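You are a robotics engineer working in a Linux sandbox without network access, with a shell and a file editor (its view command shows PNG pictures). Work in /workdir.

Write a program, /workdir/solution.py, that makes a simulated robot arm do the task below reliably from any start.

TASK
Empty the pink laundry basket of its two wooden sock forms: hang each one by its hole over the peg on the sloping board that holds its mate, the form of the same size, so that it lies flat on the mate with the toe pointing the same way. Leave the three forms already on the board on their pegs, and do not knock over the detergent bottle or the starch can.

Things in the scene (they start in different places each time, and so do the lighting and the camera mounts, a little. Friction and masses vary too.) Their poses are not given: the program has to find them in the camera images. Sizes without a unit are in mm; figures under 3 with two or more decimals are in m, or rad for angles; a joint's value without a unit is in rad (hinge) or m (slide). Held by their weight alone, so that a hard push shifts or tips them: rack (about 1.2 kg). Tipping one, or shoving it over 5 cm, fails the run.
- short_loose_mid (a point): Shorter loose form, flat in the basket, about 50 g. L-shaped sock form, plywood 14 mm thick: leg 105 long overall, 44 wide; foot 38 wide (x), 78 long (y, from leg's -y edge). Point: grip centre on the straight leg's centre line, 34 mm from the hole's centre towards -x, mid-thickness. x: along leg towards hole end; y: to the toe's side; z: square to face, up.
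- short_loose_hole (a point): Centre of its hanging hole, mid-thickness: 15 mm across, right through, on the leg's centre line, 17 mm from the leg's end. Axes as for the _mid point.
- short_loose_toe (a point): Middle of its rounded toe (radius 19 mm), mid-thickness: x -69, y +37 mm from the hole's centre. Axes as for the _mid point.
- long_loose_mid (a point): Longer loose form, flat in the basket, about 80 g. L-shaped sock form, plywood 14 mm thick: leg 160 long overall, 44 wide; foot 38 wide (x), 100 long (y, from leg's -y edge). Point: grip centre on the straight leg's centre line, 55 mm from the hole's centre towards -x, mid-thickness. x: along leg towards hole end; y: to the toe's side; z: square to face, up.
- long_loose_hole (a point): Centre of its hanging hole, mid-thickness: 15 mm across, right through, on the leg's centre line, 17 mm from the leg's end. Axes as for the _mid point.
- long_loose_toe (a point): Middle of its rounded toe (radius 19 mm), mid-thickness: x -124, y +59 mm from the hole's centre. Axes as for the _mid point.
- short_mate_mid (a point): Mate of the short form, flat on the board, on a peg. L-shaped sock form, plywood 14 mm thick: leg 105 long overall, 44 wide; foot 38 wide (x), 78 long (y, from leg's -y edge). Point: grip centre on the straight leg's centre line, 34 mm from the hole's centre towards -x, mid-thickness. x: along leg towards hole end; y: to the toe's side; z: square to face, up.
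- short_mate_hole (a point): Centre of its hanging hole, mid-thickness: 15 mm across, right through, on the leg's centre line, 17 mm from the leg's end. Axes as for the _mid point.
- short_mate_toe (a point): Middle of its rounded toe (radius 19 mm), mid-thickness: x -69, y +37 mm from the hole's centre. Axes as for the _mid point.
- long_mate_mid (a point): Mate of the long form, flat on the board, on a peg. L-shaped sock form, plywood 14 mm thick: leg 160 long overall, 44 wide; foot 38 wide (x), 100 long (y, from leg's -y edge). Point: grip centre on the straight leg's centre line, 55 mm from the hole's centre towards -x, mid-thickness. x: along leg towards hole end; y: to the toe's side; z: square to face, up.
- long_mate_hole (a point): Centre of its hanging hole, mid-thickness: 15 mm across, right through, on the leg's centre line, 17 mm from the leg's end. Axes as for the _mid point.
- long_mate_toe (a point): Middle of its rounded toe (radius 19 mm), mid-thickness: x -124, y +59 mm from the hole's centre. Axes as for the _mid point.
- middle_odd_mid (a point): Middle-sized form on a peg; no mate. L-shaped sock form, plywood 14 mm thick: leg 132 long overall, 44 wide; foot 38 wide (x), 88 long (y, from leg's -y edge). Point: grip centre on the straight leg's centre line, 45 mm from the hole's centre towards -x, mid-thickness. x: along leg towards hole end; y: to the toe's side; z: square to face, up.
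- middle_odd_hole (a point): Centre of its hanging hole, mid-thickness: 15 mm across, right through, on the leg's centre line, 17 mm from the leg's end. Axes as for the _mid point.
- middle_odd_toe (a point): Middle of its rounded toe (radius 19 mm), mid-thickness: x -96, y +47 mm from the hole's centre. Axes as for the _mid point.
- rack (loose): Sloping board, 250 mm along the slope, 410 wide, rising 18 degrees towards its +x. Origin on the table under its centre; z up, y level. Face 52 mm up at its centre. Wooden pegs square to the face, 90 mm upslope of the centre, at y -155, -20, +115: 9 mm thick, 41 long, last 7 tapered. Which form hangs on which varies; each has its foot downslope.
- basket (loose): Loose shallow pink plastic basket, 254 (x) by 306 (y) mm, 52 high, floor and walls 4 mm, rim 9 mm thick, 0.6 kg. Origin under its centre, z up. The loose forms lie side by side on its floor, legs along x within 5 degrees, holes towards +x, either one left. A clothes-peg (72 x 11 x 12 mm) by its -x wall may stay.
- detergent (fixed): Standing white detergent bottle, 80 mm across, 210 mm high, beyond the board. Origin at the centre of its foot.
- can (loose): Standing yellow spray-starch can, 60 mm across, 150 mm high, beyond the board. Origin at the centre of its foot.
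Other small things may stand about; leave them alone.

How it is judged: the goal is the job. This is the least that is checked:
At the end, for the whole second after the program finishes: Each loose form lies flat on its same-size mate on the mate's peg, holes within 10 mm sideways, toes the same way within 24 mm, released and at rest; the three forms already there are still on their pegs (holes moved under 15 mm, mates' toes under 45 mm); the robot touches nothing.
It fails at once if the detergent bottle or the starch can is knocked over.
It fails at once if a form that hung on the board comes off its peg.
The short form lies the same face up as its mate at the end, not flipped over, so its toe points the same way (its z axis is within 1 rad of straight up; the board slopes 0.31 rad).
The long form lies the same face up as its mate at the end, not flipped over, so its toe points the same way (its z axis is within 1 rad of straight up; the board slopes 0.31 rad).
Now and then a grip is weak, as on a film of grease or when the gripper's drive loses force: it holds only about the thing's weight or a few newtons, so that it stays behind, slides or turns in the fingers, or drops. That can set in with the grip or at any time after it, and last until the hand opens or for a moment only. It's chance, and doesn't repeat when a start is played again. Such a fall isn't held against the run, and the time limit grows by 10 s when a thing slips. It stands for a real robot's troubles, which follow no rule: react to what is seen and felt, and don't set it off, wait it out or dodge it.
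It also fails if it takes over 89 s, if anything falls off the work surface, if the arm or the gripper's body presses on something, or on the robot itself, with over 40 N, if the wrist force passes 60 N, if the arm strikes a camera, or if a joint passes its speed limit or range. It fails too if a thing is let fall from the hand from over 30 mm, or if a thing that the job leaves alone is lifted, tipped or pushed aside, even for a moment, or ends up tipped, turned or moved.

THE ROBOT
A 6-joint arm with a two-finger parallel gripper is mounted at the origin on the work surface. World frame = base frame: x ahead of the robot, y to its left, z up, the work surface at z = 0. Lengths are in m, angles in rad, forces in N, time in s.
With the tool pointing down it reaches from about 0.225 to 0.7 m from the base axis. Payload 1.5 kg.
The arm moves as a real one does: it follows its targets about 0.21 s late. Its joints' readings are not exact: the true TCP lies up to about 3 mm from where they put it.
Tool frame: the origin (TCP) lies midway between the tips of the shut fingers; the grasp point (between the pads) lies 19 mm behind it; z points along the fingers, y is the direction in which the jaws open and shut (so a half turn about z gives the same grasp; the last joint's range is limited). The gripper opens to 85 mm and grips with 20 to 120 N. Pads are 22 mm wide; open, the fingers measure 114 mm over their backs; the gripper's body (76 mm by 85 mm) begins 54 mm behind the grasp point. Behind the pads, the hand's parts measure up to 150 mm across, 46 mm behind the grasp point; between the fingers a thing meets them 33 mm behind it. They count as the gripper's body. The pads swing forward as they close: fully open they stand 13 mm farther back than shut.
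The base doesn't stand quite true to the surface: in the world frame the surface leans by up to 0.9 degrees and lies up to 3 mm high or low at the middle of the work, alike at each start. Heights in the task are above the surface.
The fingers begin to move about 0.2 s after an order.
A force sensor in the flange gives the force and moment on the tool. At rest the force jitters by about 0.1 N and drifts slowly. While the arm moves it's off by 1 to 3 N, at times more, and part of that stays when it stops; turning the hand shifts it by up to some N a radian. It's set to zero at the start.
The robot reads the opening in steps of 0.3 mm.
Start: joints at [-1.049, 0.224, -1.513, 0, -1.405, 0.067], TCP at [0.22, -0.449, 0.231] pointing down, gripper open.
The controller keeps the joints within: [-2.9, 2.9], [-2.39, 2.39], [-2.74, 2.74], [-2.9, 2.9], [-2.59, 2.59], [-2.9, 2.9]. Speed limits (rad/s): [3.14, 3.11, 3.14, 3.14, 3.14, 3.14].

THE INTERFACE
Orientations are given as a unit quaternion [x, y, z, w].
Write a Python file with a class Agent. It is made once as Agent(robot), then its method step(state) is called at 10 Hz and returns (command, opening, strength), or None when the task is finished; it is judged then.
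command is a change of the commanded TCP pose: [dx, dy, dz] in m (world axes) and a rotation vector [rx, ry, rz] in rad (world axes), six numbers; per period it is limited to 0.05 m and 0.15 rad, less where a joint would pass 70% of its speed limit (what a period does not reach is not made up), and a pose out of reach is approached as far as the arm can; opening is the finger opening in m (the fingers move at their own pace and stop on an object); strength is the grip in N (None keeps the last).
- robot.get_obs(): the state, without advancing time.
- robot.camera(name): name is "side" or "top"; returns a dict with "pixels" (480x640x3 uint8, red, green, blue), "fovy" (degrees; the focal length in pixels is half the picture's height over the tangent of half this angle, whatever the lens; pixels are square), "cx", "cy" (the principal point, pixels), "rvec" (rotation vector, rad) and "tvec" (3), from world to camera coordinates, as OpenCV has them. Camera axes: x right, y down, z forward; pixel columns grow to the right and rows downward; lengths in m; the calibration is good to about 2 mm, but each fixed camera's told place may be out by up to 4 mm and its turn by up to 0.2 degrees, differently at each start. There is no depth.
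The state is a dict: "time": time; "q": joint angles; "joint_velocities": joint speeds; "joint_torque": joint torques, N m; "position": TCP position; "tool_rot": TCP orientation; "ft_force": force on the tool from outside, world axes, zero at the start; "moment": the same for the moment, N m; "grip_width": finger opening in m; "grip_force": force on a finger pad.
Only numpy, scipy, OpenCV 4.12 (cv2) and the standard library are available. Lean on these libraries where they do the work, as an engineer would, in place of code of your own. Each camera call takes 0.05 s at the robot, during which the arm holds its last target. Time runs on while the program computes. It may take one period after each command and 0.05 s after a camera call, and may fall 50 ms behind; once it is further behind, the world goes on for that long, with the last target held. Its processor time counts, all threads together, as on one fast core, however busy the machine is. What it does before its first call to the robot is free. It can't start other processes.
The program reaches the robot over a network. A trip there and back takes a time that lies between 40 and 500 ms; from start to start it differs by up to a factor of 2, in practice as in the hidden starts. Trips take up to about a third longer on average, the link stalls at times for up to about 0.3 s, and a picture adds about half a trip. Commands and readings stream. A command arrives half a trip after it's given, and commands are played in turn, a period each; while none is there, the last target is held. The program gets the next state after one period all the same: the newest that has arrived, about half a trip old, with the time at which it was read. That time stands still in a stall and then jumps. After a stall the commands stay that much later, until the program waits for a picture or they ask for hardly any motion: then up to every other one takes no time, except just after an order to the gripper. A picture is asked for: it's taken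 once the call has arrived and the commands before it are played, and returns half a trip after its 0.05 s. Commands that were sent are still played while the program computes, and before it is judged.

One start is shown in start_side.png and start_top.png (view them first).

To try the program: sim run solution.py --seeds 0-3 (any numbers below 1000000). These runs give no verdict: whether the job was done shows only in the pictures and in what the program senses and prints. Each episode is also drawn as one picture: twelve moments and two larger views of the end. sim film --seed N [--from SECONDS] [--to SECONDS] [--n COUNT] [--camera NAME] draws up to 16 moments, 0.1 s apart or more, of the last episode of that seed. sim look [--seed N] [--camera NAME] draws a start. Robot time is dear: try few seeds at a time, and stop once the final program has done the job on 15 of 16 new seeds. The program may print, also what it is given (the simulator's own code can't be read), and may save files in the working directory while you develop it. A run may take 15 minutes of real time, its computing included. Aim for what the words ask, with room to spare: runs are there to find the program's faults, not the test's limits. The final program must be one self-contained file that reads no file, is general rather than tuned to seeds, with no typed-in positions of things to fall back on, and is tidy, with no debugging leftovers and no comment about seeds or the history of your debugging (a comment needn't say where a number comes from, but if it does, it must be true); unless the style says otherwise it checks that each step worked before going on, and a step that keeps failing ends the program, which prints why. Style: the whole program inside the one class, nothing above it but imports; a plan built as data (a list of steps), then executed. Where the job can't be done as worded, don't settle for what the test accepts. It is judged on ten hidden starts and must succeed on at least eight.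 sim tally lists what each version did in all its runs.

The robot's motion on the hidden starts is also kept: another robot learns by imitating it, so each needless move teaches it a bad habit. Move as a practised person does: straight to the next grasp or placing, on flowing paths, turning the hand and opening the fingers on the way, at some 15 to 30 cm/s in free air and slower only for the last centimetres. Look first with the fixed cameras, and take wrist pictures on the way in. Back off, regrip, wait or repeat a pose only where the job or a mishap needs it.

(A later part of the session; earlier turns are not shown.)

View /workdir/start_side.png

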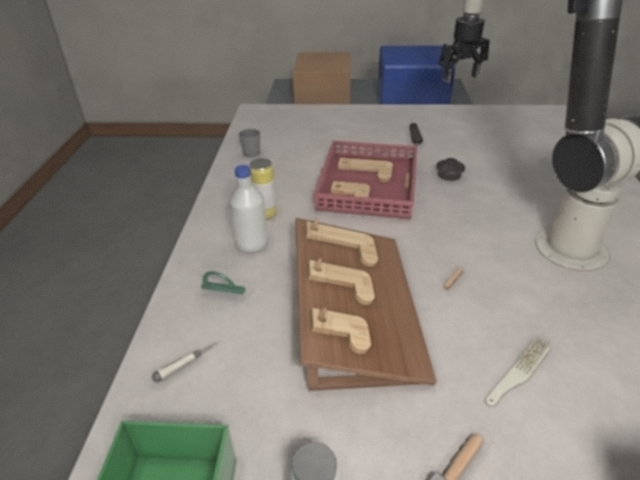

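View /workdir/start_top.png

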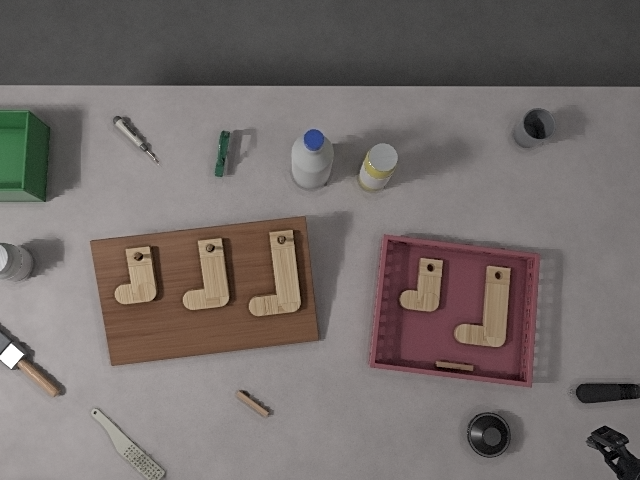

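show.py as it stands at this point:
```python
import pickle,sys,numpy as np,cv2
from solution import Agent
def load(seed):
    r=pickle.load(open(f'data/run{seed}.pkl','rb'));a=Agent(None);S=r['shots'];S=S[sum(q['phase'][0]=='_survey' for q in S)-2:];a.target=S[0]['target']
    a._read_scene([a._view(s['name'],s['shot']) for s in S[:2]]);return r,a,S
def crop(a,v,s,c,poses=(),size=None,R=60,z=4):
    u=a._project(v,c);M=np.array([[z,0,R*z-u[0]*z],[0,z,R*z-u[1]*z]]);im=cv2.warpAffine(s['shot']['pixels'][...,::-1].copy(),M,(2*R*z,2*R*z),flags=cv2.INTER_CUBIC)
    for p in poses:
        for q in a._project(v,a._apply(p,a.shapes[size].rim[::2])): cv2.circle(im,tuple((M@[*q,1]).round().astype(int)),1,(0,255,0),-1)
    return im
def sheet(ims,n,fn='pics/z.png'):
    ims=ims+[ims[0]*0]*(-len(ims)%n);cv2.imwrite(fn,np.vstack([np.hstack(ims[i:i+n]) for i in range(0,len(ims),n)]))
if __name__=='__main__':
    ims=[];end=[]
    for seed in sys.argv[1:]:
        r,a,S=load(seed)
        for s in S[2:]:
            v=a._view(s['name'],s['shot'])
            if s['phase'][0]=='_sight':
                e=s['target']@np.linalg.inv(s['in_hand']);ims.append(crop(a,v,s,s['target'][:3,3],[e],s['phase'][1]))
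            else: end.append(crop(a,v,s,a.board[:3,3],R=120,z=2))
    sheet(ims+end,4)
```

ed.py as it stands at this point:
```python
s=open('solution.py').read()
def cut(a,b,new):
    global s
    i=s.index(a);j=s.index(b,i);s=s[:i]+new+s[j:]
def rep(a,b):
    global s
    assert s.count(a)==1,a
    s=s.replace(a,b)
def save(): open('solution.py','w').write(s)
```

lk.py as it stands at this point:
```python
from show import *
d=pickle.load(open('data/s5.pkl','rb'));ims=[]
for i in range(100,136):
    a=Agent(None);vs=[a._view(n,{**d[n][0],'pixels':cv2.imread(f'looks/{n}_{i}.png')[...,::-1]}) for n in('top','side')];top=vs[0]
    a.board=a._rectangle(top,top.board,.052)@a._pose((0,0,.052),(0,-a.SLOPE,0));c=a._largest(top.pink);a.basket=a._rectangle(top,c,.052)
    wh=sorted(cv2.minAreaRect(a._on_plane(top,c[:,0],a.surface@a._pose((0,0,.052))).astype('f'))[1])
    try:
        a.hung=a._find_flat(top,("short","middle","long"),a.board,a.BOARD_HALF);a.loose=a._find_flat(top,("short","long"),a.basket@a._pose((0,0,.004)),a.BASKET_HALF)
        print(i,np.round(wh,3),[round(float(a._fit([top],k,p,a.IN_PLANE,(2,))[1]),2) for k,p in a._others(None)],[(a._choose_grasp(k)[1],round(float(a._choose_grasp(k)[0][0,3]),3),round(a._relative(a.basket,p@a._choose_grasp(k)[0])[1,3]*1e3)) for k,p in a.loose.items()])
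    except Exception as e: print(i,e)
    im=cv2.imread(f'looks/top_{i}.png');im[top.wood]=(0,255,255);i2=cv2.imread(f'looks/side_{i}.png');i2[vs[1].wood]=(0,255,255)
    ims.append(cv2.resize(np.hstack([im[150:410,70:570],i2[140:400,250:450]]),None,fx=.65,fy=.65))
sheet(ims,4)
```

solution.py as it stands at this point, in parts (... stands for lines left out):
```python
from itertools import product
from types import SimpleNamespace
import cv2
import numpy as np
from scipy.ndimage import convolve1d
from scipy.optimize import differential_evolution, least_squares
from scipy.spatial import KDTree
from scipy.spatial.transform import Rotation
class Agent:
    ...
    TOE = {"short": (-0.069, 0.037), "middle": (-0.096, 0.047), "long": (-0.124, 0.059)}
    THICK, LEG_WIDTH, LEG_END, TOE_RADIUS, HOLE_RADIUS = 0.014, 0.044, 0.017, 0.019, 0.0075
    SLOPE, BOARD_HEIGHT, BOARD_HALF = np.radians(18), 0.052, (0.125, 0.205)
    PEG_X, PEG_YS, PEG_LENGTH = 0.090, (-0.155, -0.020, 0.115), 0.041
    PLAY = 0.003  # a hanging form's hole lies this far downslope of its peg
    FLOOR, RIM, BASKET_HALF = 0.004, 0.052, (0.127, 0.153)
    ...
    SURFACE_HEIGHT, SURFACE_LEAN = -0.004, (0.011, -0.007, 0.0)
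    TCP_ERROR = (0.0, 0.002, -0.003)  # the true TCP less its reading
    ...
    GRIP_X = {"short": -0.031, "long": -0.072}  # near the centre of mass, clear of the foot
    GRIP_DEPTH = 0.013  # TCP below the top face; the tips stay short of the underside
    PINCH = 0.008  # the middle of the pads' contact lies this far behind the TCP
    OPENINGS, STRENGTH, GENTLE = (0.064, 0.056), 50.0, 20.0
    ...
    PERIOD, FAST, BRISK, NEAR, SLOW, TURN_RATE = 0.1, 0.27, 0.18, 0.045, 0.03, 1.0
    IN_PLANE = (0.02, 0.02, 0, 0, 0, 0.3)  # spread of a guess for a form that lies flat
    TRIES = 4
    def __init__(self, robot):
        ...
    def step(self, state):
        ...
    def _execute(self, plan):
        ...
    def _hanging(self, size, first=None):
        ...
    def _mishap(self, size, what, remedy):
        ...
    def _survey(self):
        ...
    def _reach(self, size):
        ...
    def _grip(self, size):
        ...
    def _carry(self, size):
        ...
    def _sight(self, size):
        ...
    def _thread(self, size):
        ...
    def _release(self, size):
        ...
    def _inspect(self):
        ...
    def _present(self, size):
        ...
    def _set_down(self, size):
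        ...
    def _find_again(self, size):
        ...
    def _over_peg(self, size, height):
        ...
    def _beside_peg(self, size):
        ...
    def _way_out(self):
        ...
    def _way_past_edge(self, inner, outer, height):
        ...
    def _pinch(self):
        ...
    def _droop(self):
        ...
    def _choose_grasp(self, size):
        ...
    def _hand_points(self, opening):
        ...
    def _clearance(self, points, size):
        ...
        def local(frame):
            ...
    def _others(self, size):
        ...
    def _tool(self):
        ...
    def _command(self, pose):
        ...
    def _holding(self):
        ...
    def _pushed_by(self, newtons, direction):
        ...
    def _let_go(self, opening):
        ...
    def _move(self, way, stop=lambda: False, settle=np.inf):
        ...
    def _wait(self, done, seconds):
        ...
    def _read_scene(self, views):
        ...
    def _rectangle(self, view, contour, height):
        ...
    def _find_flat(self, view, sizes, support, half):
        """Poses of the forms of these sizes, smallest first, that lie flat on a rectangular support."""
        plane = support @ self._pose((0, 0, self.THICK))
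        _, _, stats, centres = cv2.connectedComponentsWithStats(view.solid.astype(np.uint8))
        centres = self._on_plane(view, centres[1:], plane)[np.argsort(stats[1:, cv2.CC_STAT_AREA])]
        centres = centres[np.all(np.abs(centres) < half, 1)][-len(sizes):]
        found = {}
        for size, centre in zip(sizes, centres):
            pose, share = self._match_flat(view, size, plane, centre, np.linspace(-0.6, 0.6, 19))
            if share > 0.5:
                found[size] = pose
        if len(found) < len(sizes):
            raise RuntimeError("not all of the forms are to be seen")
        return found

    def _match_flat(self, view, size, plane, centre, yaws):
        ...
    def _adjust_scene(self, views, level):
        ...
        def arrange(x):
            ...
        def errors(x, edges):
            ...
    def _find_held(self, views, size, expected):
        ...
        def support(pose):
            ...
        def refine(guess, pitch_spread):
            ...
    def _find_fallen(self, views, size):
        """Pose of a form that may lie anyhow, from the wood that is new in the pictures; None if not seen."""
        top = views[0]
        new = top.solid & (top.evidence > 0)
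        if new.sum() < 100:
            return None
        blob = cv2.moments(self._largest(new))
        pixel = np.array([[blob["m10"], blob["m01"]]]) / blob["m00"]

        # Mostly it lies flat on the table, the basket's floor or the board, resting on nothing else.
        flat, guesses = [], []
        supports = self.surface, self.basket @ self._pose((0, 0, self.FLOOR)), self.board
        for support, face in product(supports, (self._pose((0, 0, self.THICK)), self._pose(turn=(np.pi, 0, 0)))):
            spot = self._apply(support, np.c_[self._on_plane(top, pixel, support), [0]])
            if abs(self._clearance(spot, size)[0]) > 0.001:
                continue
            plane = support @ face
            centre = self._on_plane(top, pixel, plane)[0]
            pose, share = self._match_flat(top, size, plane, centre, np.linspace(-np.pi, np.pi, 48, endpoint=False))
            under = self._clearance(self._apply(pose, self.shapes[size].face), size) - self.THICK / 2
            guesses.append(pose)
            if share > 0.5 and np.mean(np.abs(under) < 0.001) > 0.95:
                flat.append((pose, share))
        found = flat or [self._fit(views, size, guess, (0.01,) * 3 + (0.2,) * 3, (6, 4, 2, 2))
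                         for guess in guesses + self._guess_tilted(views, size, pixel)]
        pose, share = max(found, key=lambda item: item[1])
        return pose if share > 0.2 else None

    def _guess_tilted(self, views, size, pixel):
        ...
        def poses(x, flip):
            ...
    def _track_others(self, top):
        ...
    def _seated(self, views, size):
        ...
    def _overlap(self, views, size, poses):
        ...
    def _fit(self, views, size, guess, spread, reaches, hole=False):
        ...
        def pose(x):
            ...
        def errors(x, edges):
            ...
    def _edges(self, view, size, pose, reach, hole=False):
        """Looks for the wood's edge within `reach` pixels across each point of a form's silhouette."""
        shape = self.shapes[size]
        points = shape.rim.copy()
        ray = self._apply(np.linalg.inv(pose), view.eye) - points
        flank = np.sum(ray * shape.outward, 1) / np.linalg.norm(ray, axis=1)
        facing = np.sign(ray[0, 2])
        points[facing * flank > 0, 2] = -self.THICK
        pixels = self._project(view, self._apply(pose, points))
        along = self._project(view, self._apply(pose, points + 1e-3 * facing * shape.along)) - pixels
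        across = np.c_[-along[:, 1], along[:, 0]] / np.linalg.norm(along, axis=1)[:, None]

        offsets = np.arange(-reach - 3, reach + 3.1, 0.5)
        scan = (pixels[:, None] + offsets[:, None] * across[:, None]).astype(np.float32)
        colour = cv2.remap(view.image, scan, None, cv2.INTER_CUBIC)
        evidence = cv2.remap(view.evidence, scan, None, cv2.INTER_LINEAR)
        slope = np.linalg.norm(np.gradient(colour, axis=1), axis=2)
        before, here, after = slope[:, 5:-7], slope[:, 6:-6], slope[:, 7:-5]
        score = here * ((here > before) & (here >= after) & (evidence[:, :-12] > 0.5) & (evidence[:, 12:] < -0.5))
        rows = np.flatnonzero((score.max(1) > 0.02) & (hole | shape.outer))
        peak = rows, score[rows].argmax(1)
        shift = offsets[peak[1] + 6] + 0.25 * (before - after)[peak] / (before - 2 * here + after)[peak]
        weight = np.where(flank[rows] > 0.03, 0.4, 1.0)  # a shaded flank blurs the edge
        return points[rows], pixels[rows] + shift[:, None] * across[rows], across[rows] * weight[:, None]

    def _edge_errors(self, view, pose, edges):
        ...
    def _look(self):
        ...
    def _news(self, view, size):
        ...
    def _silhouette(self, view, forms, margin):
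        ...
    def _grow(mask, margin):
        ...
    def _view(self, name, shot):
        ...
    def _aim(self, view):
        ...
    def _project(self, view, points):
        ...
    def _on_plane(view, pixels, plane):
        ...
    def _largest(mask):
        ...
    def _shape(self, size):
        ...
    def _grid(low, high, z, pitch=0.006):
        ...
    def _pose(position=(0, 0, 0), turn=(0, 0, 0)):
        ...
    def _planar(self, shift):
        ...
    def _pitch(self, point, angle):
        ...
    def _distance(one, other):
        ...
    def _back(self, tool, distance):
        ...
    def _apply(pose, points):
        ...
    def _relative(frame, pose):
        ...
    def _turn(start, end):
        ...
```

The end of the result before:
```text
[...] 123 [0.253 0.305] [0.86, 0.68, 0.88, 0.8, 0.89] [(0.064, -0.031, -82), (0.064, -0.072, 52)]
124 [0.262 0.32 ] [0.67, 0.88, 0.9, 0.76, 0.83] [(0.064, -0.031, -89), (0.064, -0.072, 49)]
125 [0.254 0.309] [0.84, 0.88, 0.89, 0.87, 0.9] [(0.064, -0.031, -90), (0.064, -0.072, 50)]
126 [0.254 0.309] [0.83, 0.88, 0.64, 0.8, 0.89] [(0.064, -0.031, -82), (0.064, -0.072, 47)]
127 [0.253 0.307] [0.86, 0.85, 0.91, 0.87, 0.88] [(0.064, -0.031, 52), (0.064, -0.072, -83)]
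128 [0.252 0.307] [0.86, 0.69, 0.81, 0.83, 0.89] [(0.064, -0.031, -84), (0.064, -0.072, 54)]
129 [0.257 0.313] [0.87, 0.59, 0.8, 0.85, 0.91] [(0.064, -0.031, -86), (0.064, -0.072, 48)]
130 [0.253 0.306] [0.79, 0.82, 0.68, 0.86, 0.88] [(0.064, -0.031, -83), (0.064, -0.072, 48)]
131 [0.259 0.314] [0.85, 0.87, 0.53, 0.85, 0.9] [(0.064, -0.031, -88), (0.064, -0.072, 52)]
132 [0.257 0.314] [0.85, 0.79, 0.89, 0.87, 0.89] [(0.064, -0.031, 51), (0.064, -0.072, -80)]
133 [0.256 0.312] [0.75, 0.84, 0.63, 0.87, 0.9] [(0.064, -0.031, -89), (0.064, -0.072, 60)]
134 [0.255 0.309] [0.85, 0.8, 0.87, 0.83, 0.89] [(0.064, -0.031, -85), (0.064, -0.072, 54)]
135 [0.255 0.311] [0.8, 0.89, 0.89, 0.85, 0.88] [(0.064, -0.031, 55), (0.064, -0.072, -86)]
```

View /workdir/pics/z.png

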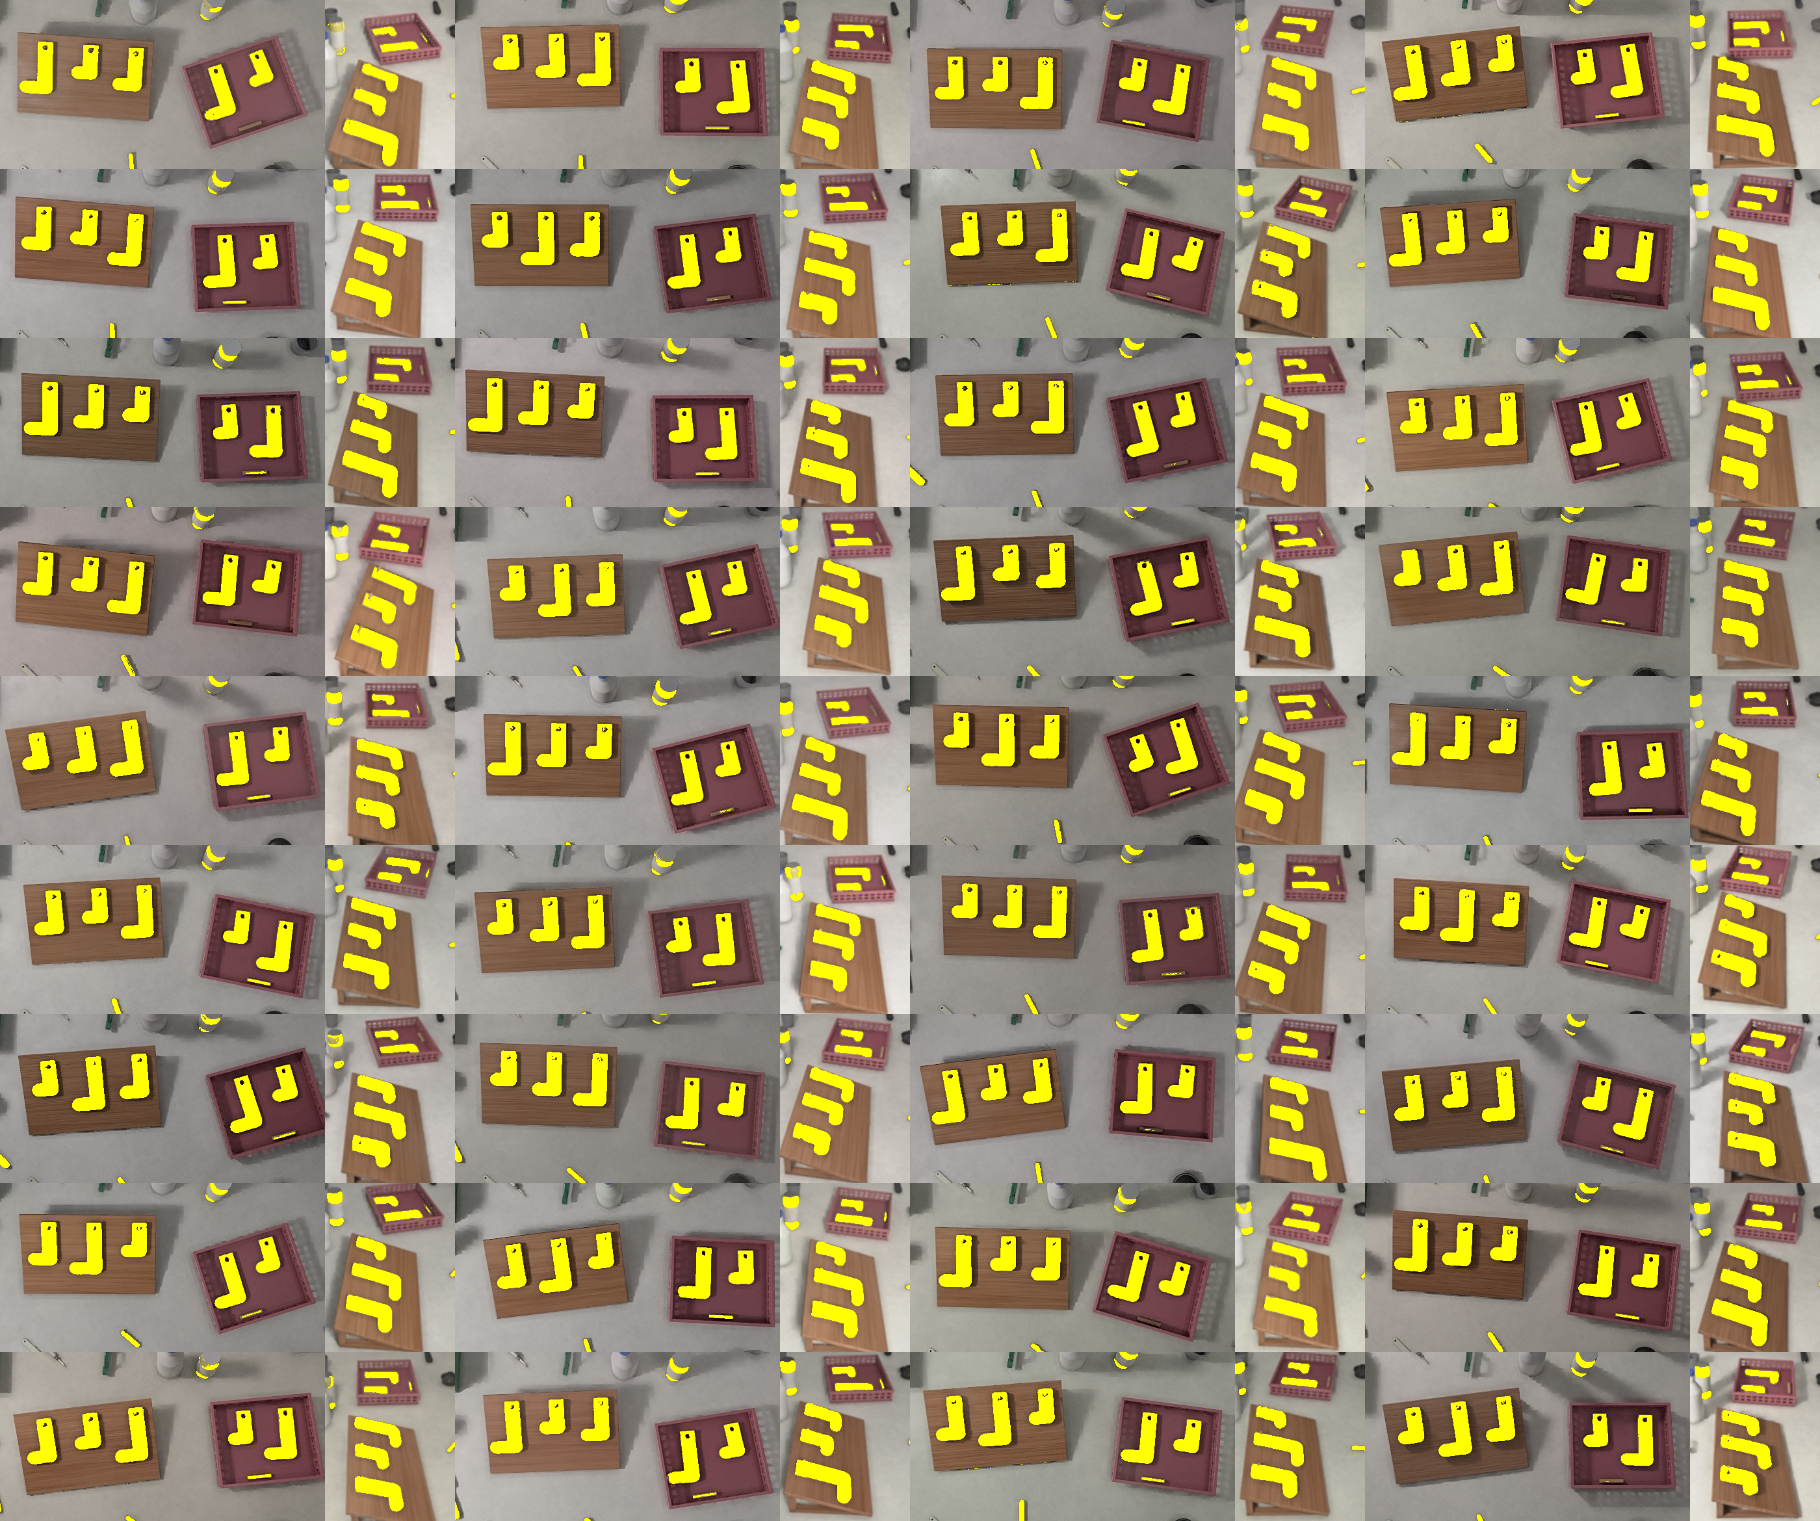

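```bash
cd /workdir; python3 - <<'E'
from show import *
d=pickle.load(open('data/s5.pkl','rb'));ims=[]
for i,k in((122,'short'),(131,'long'),(107,'long'),(129,'middle'),(100,'long'),(119,'long')):
    a=Agent(None);sh={**d['top'][0],'pixels':cv2.imread(f'looks/top_{i}.png')[...,::-1]};top=a._view('top',sh)
    a.board=a._rectangle(top,top.board,.052)@a._pose((0,0,.052),(0,-a.SLOPE,0));p=a._find_flat(top,("short","middle","long"),a.board,a.BOARD_HALF)[k]
    c=a._apply(p,np.array([-.06,.02,0]));im=crop(a,top,{'shot':sh},c,R=50,z=6);E=a._edges(top,k,p,2);u=a._project(top,c)
    for q,m in zip(E[1],a._project(top,a._apply(p,E[0]))):
        cv2.circle(im,((q-u)*6+300).round().astype(int),1,(0,255,0),-1);cv2.circle(im,((m-u)*6+300).round().astype(int),1,(255,0,0),-1)
    ims.append(im)
sheet(ims,3)
E
```

View /workdir/pics/z.png

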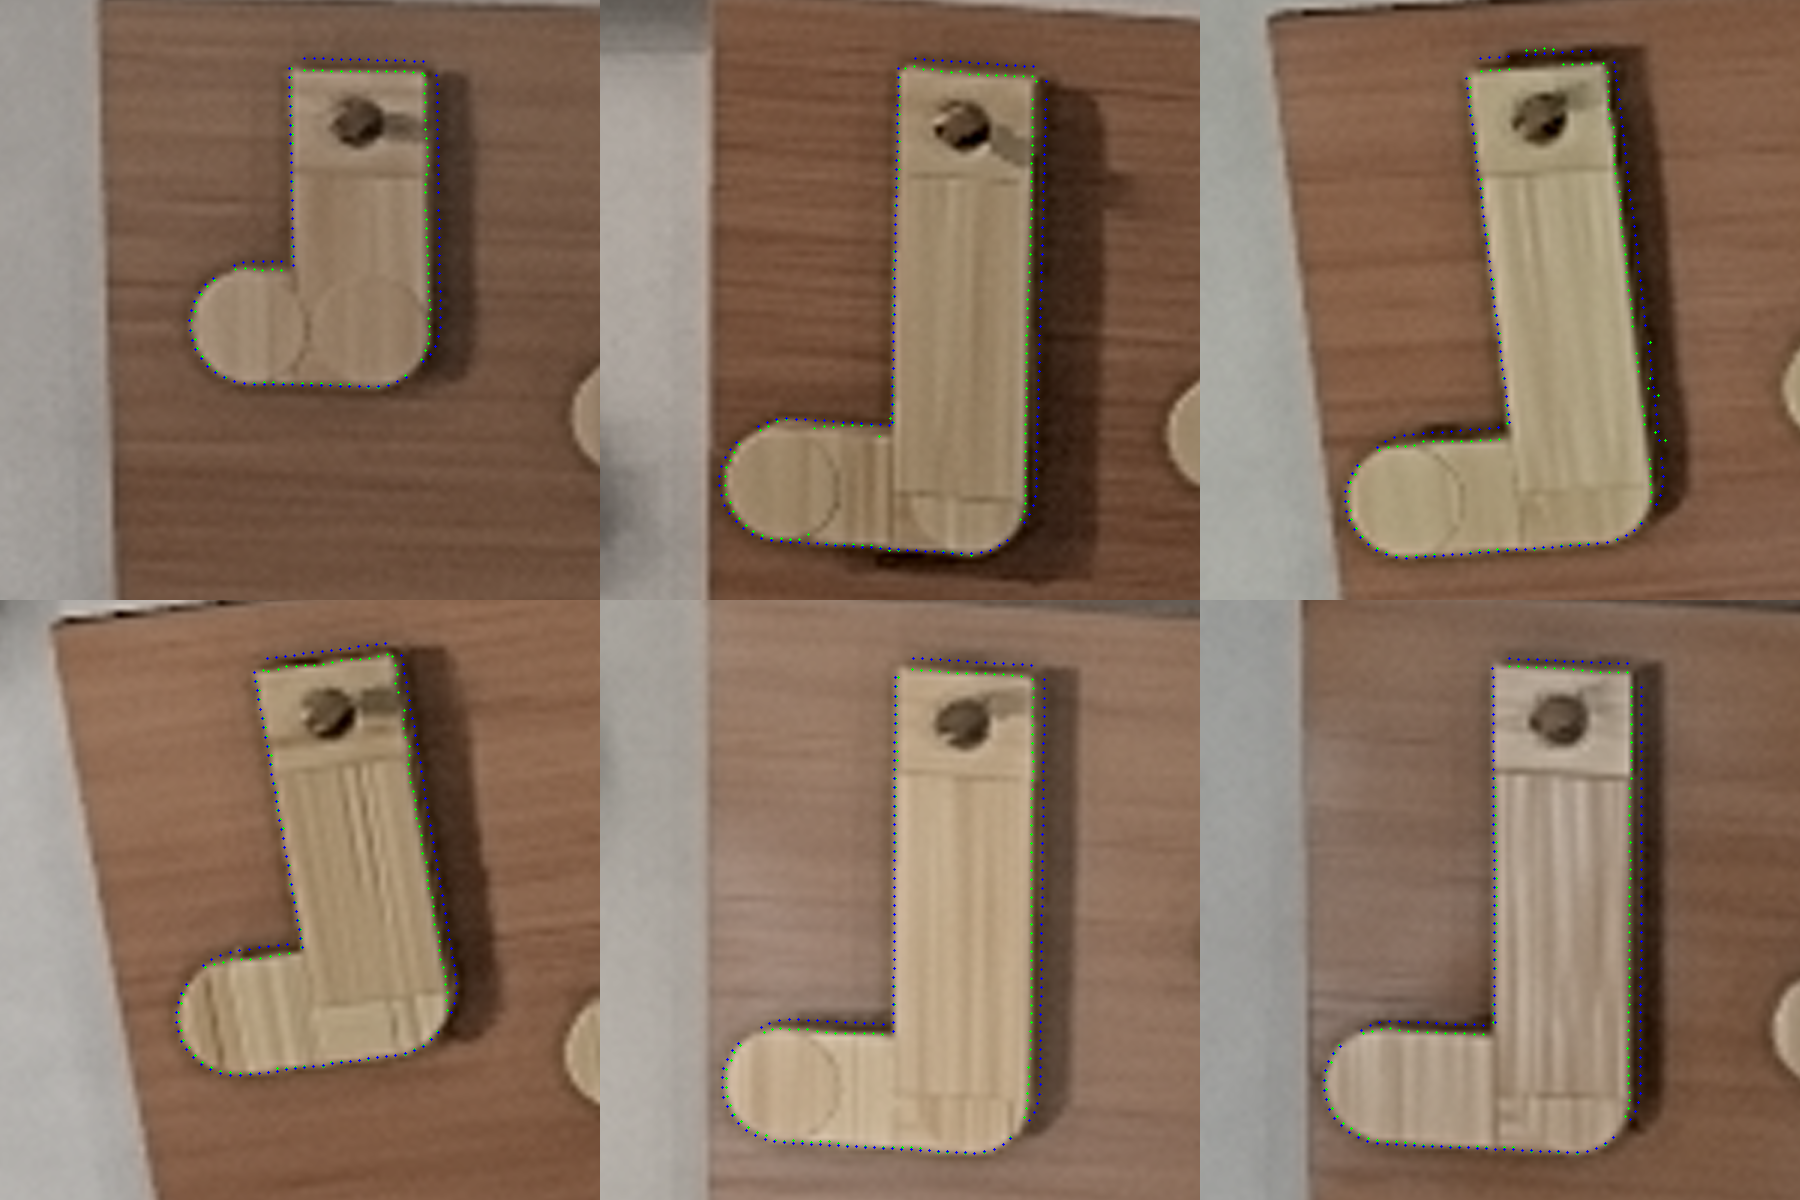

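```bash
cd /workdir; cat > rs.py <<'E'
from show import *
np.set_printoptions(precision=1,suppress=True,linewidth=200)
def rs(a,v,k,p):
    E=a._edges(v,k,p,3,True);w=np.linalg.norm(E[2],axis=1);e=a._edge_errors(v,p,E)/w;P=E[0]
    return np.array([np.median(e[m]) if m.any() else np.nan for m in (P[:,0]>.0169,(abs(P[:,1]-.022)<1e-4),P[:,1]<-.0219)])
def hole(a,v,p):
    g=a._grid((-.012,-.012),(.012,.012),0,.0005);best=[]
    an=np.linspace(0,6.28,32);c=np.c_[np.cos(an),np.sin(an),0*an]
    o=a._grid((-.004,-.004),(.004,.004),0,.0002)
    f=lambda r:cv2.remap(v.image,a._project(v,a._apply(p,o[:,None]+r*c)).astype('f'),None,cv2.INTER_CUBIC).sum(2).mean(1)
    return o[(f(.0087)-f(.0063)).argmax(),:2]*1e3
for seed in sys.argv[1:]:
    r,a,S=load(seed);v=a._view('top',S[0]['shot'])
    print(seed,'hung',rs(a,v,'long',a.hung['long']),hole(a,v,a.hung['long']),'loose',rs(a,v,'long',a.loose['long']),hole(a,v,a.loose['long']),end=' ')
    for pair in zip(S[2::2],S[3::2]):
        s=pair[0];a.target=s['target'];k=s['phase'][-1]
        if s['phase'][0]=='_sight':
            a.in_hand=s['in_hand'];nv=[a._news(a._view(q['name'],q['shot']),k) for q in pair];p=a._find_held(nv,k,s['target']@np.linalg.inv(a.in_hand));print(k,rs(a,nv[0],k,p),hole(a,nv[0],p),end=' ')
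    print()
E
python3 rs.py 3 4 5 6 7 8 10 14; python3 - <<'E'
from ed import *
rep("        points[facing * flank > 0, 2] = -self.THICK\n","""        # A wide flank shows its far edge; a narrow one shows as a drop in brightness at the face's edge.
        wide = flank > 0.45
        narrow = (flank > 0.05) & ~wide
        points[wide == (facing > 0), 2] = -self.THICK
""")
rep("        slope = np.linalg.norm(np.gradient(colour, axis=1), axis=2)\n","""        change = np.gradient(colour, axis=1)
        change[narrow] = np.minimum(change[narrow], 0)
        slope = np.linalg.norm(change, axis=2)
""")
rep("np.where(flank[rows] > 0.03, 0.4, 1.0)  # a shaded flank blurs the edge","np.where(wide | narrow, 0.4, 1.0)[rows]")
rep("            if share > 0.5:\n","            if share > 0.4:\n")
rep("if share > 0.5 and np.mean","if share > 0.45 and np.mean")
save()
E
echo; python3 rs.py 3 4 5 6 7 8 10 14; python3 lk.py | cut -c1-55
```

```text
3 hung [ 0.5 -0.1 -0.2] [0.8 0.6] loose [-0.  -0.1  0. ] [-0.2  0.6] long [ 0.1  0.1 -0.1] [0.6 0.8] short [0.7 0.1 0.9] [0.4 0.2] 
4 hung [0.7 0.1 0.8] [ 0.4 -0.6] loose [-0.  -0.1  0. ] [0.2 0.6] short [ 0.8 -0.2 -0.1] [0.  1.2] long [0.5 0.1 0.6] [0.8 0.2] 
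5 hung [0.2 0.1 1.6] [-1.  -1.4] loose [0.1 0.5 0.1] [0.2 0.8] short [0.4 0.1 0.4] [0.2 0.6] long [-0.2  0.1  1.4] [ 1.4 -0.2] 
6 hung [0.7 0.1 0. ] [0.2 0.4] loose [-0.   0.2 -0. ] [-0.4  1. ] short [ 1.3 -0.  -0.3] [2. 1.] long [ 0.7 -0.  -0.3] [1.2 0.6] 
7 hung [0.7 0.  0. ] [0.8 0.6] loose [ 0.1  0.1 -0.1] [-0.4  1. ] short [0.7 0.1 1.1] [ 1.  -0.4] long [ 0.7  0.  -0. ] [0.  0.8] 
8 hung [ 0.9 -0.1 -0.1] [0.6 1.2] loose [-0.1 -0.   0. ] [0.4 1. ] short [1.1 0.3 0.4] [1.2 0.8] long [0.9 0.  0.1] [2.8 1. ] 
10 hung [0.9 0.  0. ] [0.6 0.8] loose [ 0. -0. -0.] [0.4 0.8] long [-0.1 -0.  -0. ] [1.2 1. ] 
14 hung [ 0.4 -0.  -0. ] [1.  0.8] loose [ 0.1  0.1 -0. ] [0.  0.6] long [ 1.8 -0.1 -0.2] [1.  0.6] short [0.6 0.  0.2] [0.4 0.6] short [ 0.3 -0.1  0.3] [0.4 0.8] 

3 hung [-0.4 -0.1 -0.2] [0.2 0.8] loose [ 0.1 -1.4 -0.1] [-0.2  0. ] long [-0.6  0.1 -0.1] [-0.8  0.8] short [-0.2 -0.  -0.3] [-0.6  0.6] 
4 hung [ 0.  -0.  -0.1] [-0.2 -0.4] loose [ 0.1 -1.1 -0.1] [-0.2  0.2] short [ 0.2 -0.1 -0.1] [-0.8  1. ] long [-0.  -0.  -0.1] [-0.4  0.4] 
5 hung [-0.5 -0.   0. ] [-1.6 -0.8] loose [ 0.3 -0.6 -0.1] [0.  0.2] short [-0.1  0.  -0.1] [-0.6  0.8] long [-0.5  0.   0.1] [0.  0.2] 
6 hung [-0.3 -0.  -0. ] [-0.2  0.6] loose [ 0.1 -0.5 -0.1] [-0.4  0.6] short [ 0.4 -0.   0.1] [1.2 1.2] long [ 0.1 -0.  -0.2] [-0.2  0.6] 
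7 hung [-0.  -0.  -0.3] [0.4 0.8] loose [ 0.1 -0.6 -0.2] [-0.4  0.4] short [ 0.3 -0.1 -0.1] [-0.2  0.2] long [ 0.3 -0.  -0. ] [-1.4  0.8] 
8 hung [-0.  -0.1 -0.1] [0.  1.2] loose [ 0.2 -1.  -0.1] [-0.2  0.6] short [ 0.4  0.2 -0.1] [0.  0.8] long [0.2 0.  0. ] [0.2 1.8] 
10 hung [-0.  -0.1 -0.1] [0.2 1. ] loose [ 0.2 -1.4 -0.2] [0.  0.4] long [-0.7 -0.  -0. ] [-0.2  0.8] 
14 hung [-0.5 -0.1 -0.1] [0.8 0.8] loose [ 0.4 -1.5 -0.2] [-0.2  0. ] long [-0.2 -0.1 -0.2] [-0.2  0.6] short [-0.  -0.  -0.3] [-0.4  0.4] short [-0.2 -0.  -0.2] [-0.4  1. ] 
100 [0.248 0.304] [0.85, 0.88, 0.9, 0.72, 0.89] [(0.064
101 [0.262 0.318] [0.86, 0.89, 0.9, 0.74, 0.72] [(0.064
102 [0.251 0.304] [0.86, 0.88, 0.89, 0.87, 0.88] [(0.06
103 [0.258 0.312] [0.86, 0.89, 0.91, 0.83, 0.65] [(0.06
104 [0.258 0.311] [0.87, 0.88, 0.91, 0.72, 0.89] [(0.06
105 [0.261 0.315] [0.87, 0.89, 0.91, 0.76, 0.8] [(0.064
106 [0.256 0.31 ] [0.83, 0.86, 0.89, 0.75, 0.89] [(0.06
107 [0.253 0.307] [0.86, 0.89, 0.89, 0.87, 0.83] [(0.06
108 [0.26  0.316] [0.87, 0.89, 0.9, 0.83, 0.73] [(0.064
109 [0.255 0.308] [0.87, 0.88, 0.86, 0.87, 0.81] [(0.06
110 [0.258 0.314] [0.87, 0.88, 0.91, 0.76, 0.89] [(0.06
111 [0.253 0.305] [0.86, 0.88, 0.9, 0.75, 0.9] [(0.064,
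112 [0.257 0.312] [0.87, 0.89, 0.91, 0.69, 0.91] [(0.06
113 [0.254 0.31 ] [0.85, 0.89, 0.89, 0.71, 0.9] [(0.064
114 [0.263 0.318] [0.85, 0.88, 0.88, 0.73, 0.74] [(0.06
115 [0.261 0.317] [0.85, 0.89, 0.91, 0.76, 0.82] [(0.06
116 [0.258 0.314] [0.86, 0.82, 0.78, 0.81, 0.79] [(0.06
117 [0.257 0.311] [0.87, 0.89, 0.9, 0.7, 0.9] [(0.064, 
118 [0.258 0.315] [0.86, 0.88, 0.9, 0.87, 0.68] [(0.064
119 [0.263 0.321] [0.87, 0.88, 0.89, 0.63, 0.75] [(0.06
120 [0.253 0.307] [0.86, 0.89, 0.91, 0.85, 0.72] [(0.06
121 [0.252 0.308] [0.86, 0.89, 0.91, 0.86, 0.71] [(0.06
122 [0.252 0.304] [0.87, 0.88, 0.9, 0.69, 0.88] [(0.064
123 [0.253 0.305] [0.85, 0.87, 0.89, 0.87, 0.9] [(0.064
124 [0.262 0.32 ] [0.86, 0.88, 0.91, 0.75, 0.8] [(0.064
125 [0.254 0.309] [0.86, 0.89, 0.9, 0.72, 0.91] [(0.064
126 [0.254 0.309] [0.86, 0.88, 0.89, 0.84, 0.89] [(0.06
127 [0.253 0.307] [0.87, 0.89, 0.88, 0.87, 0.8] [(0.064
128 [0.252 0.307] [0.87, 0.88, 0.9, 0.76, 0.89] [(0.064
129 [0.257 0.313] [0.87, 0.88, 0.89, 0.74, 0.87] [(0.06
130 [0.253 0.306] [0.85, 0.89, 0.88, 0.85, 0.84] [(0.06
131 [0.259 0.314] [0.85, 0.88, 0.85, 0.76, 0.91] [(0.06
132 [0.257 0.314] [0.85, 0.88, 0.9, 0.85, 0.86] [(0.064
133 [0.256 0.312] [0.87, 0.88, 0.78, 0.65, 0.89] [(0.06
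134 [0.255 0.309] [0.85, 0.87, 0.89, 0.73, 0.9] [(0.064
135 [0.255 0.311] [0.87, 0.89, 0.91, 0.84, 0.73] [(0.06
```

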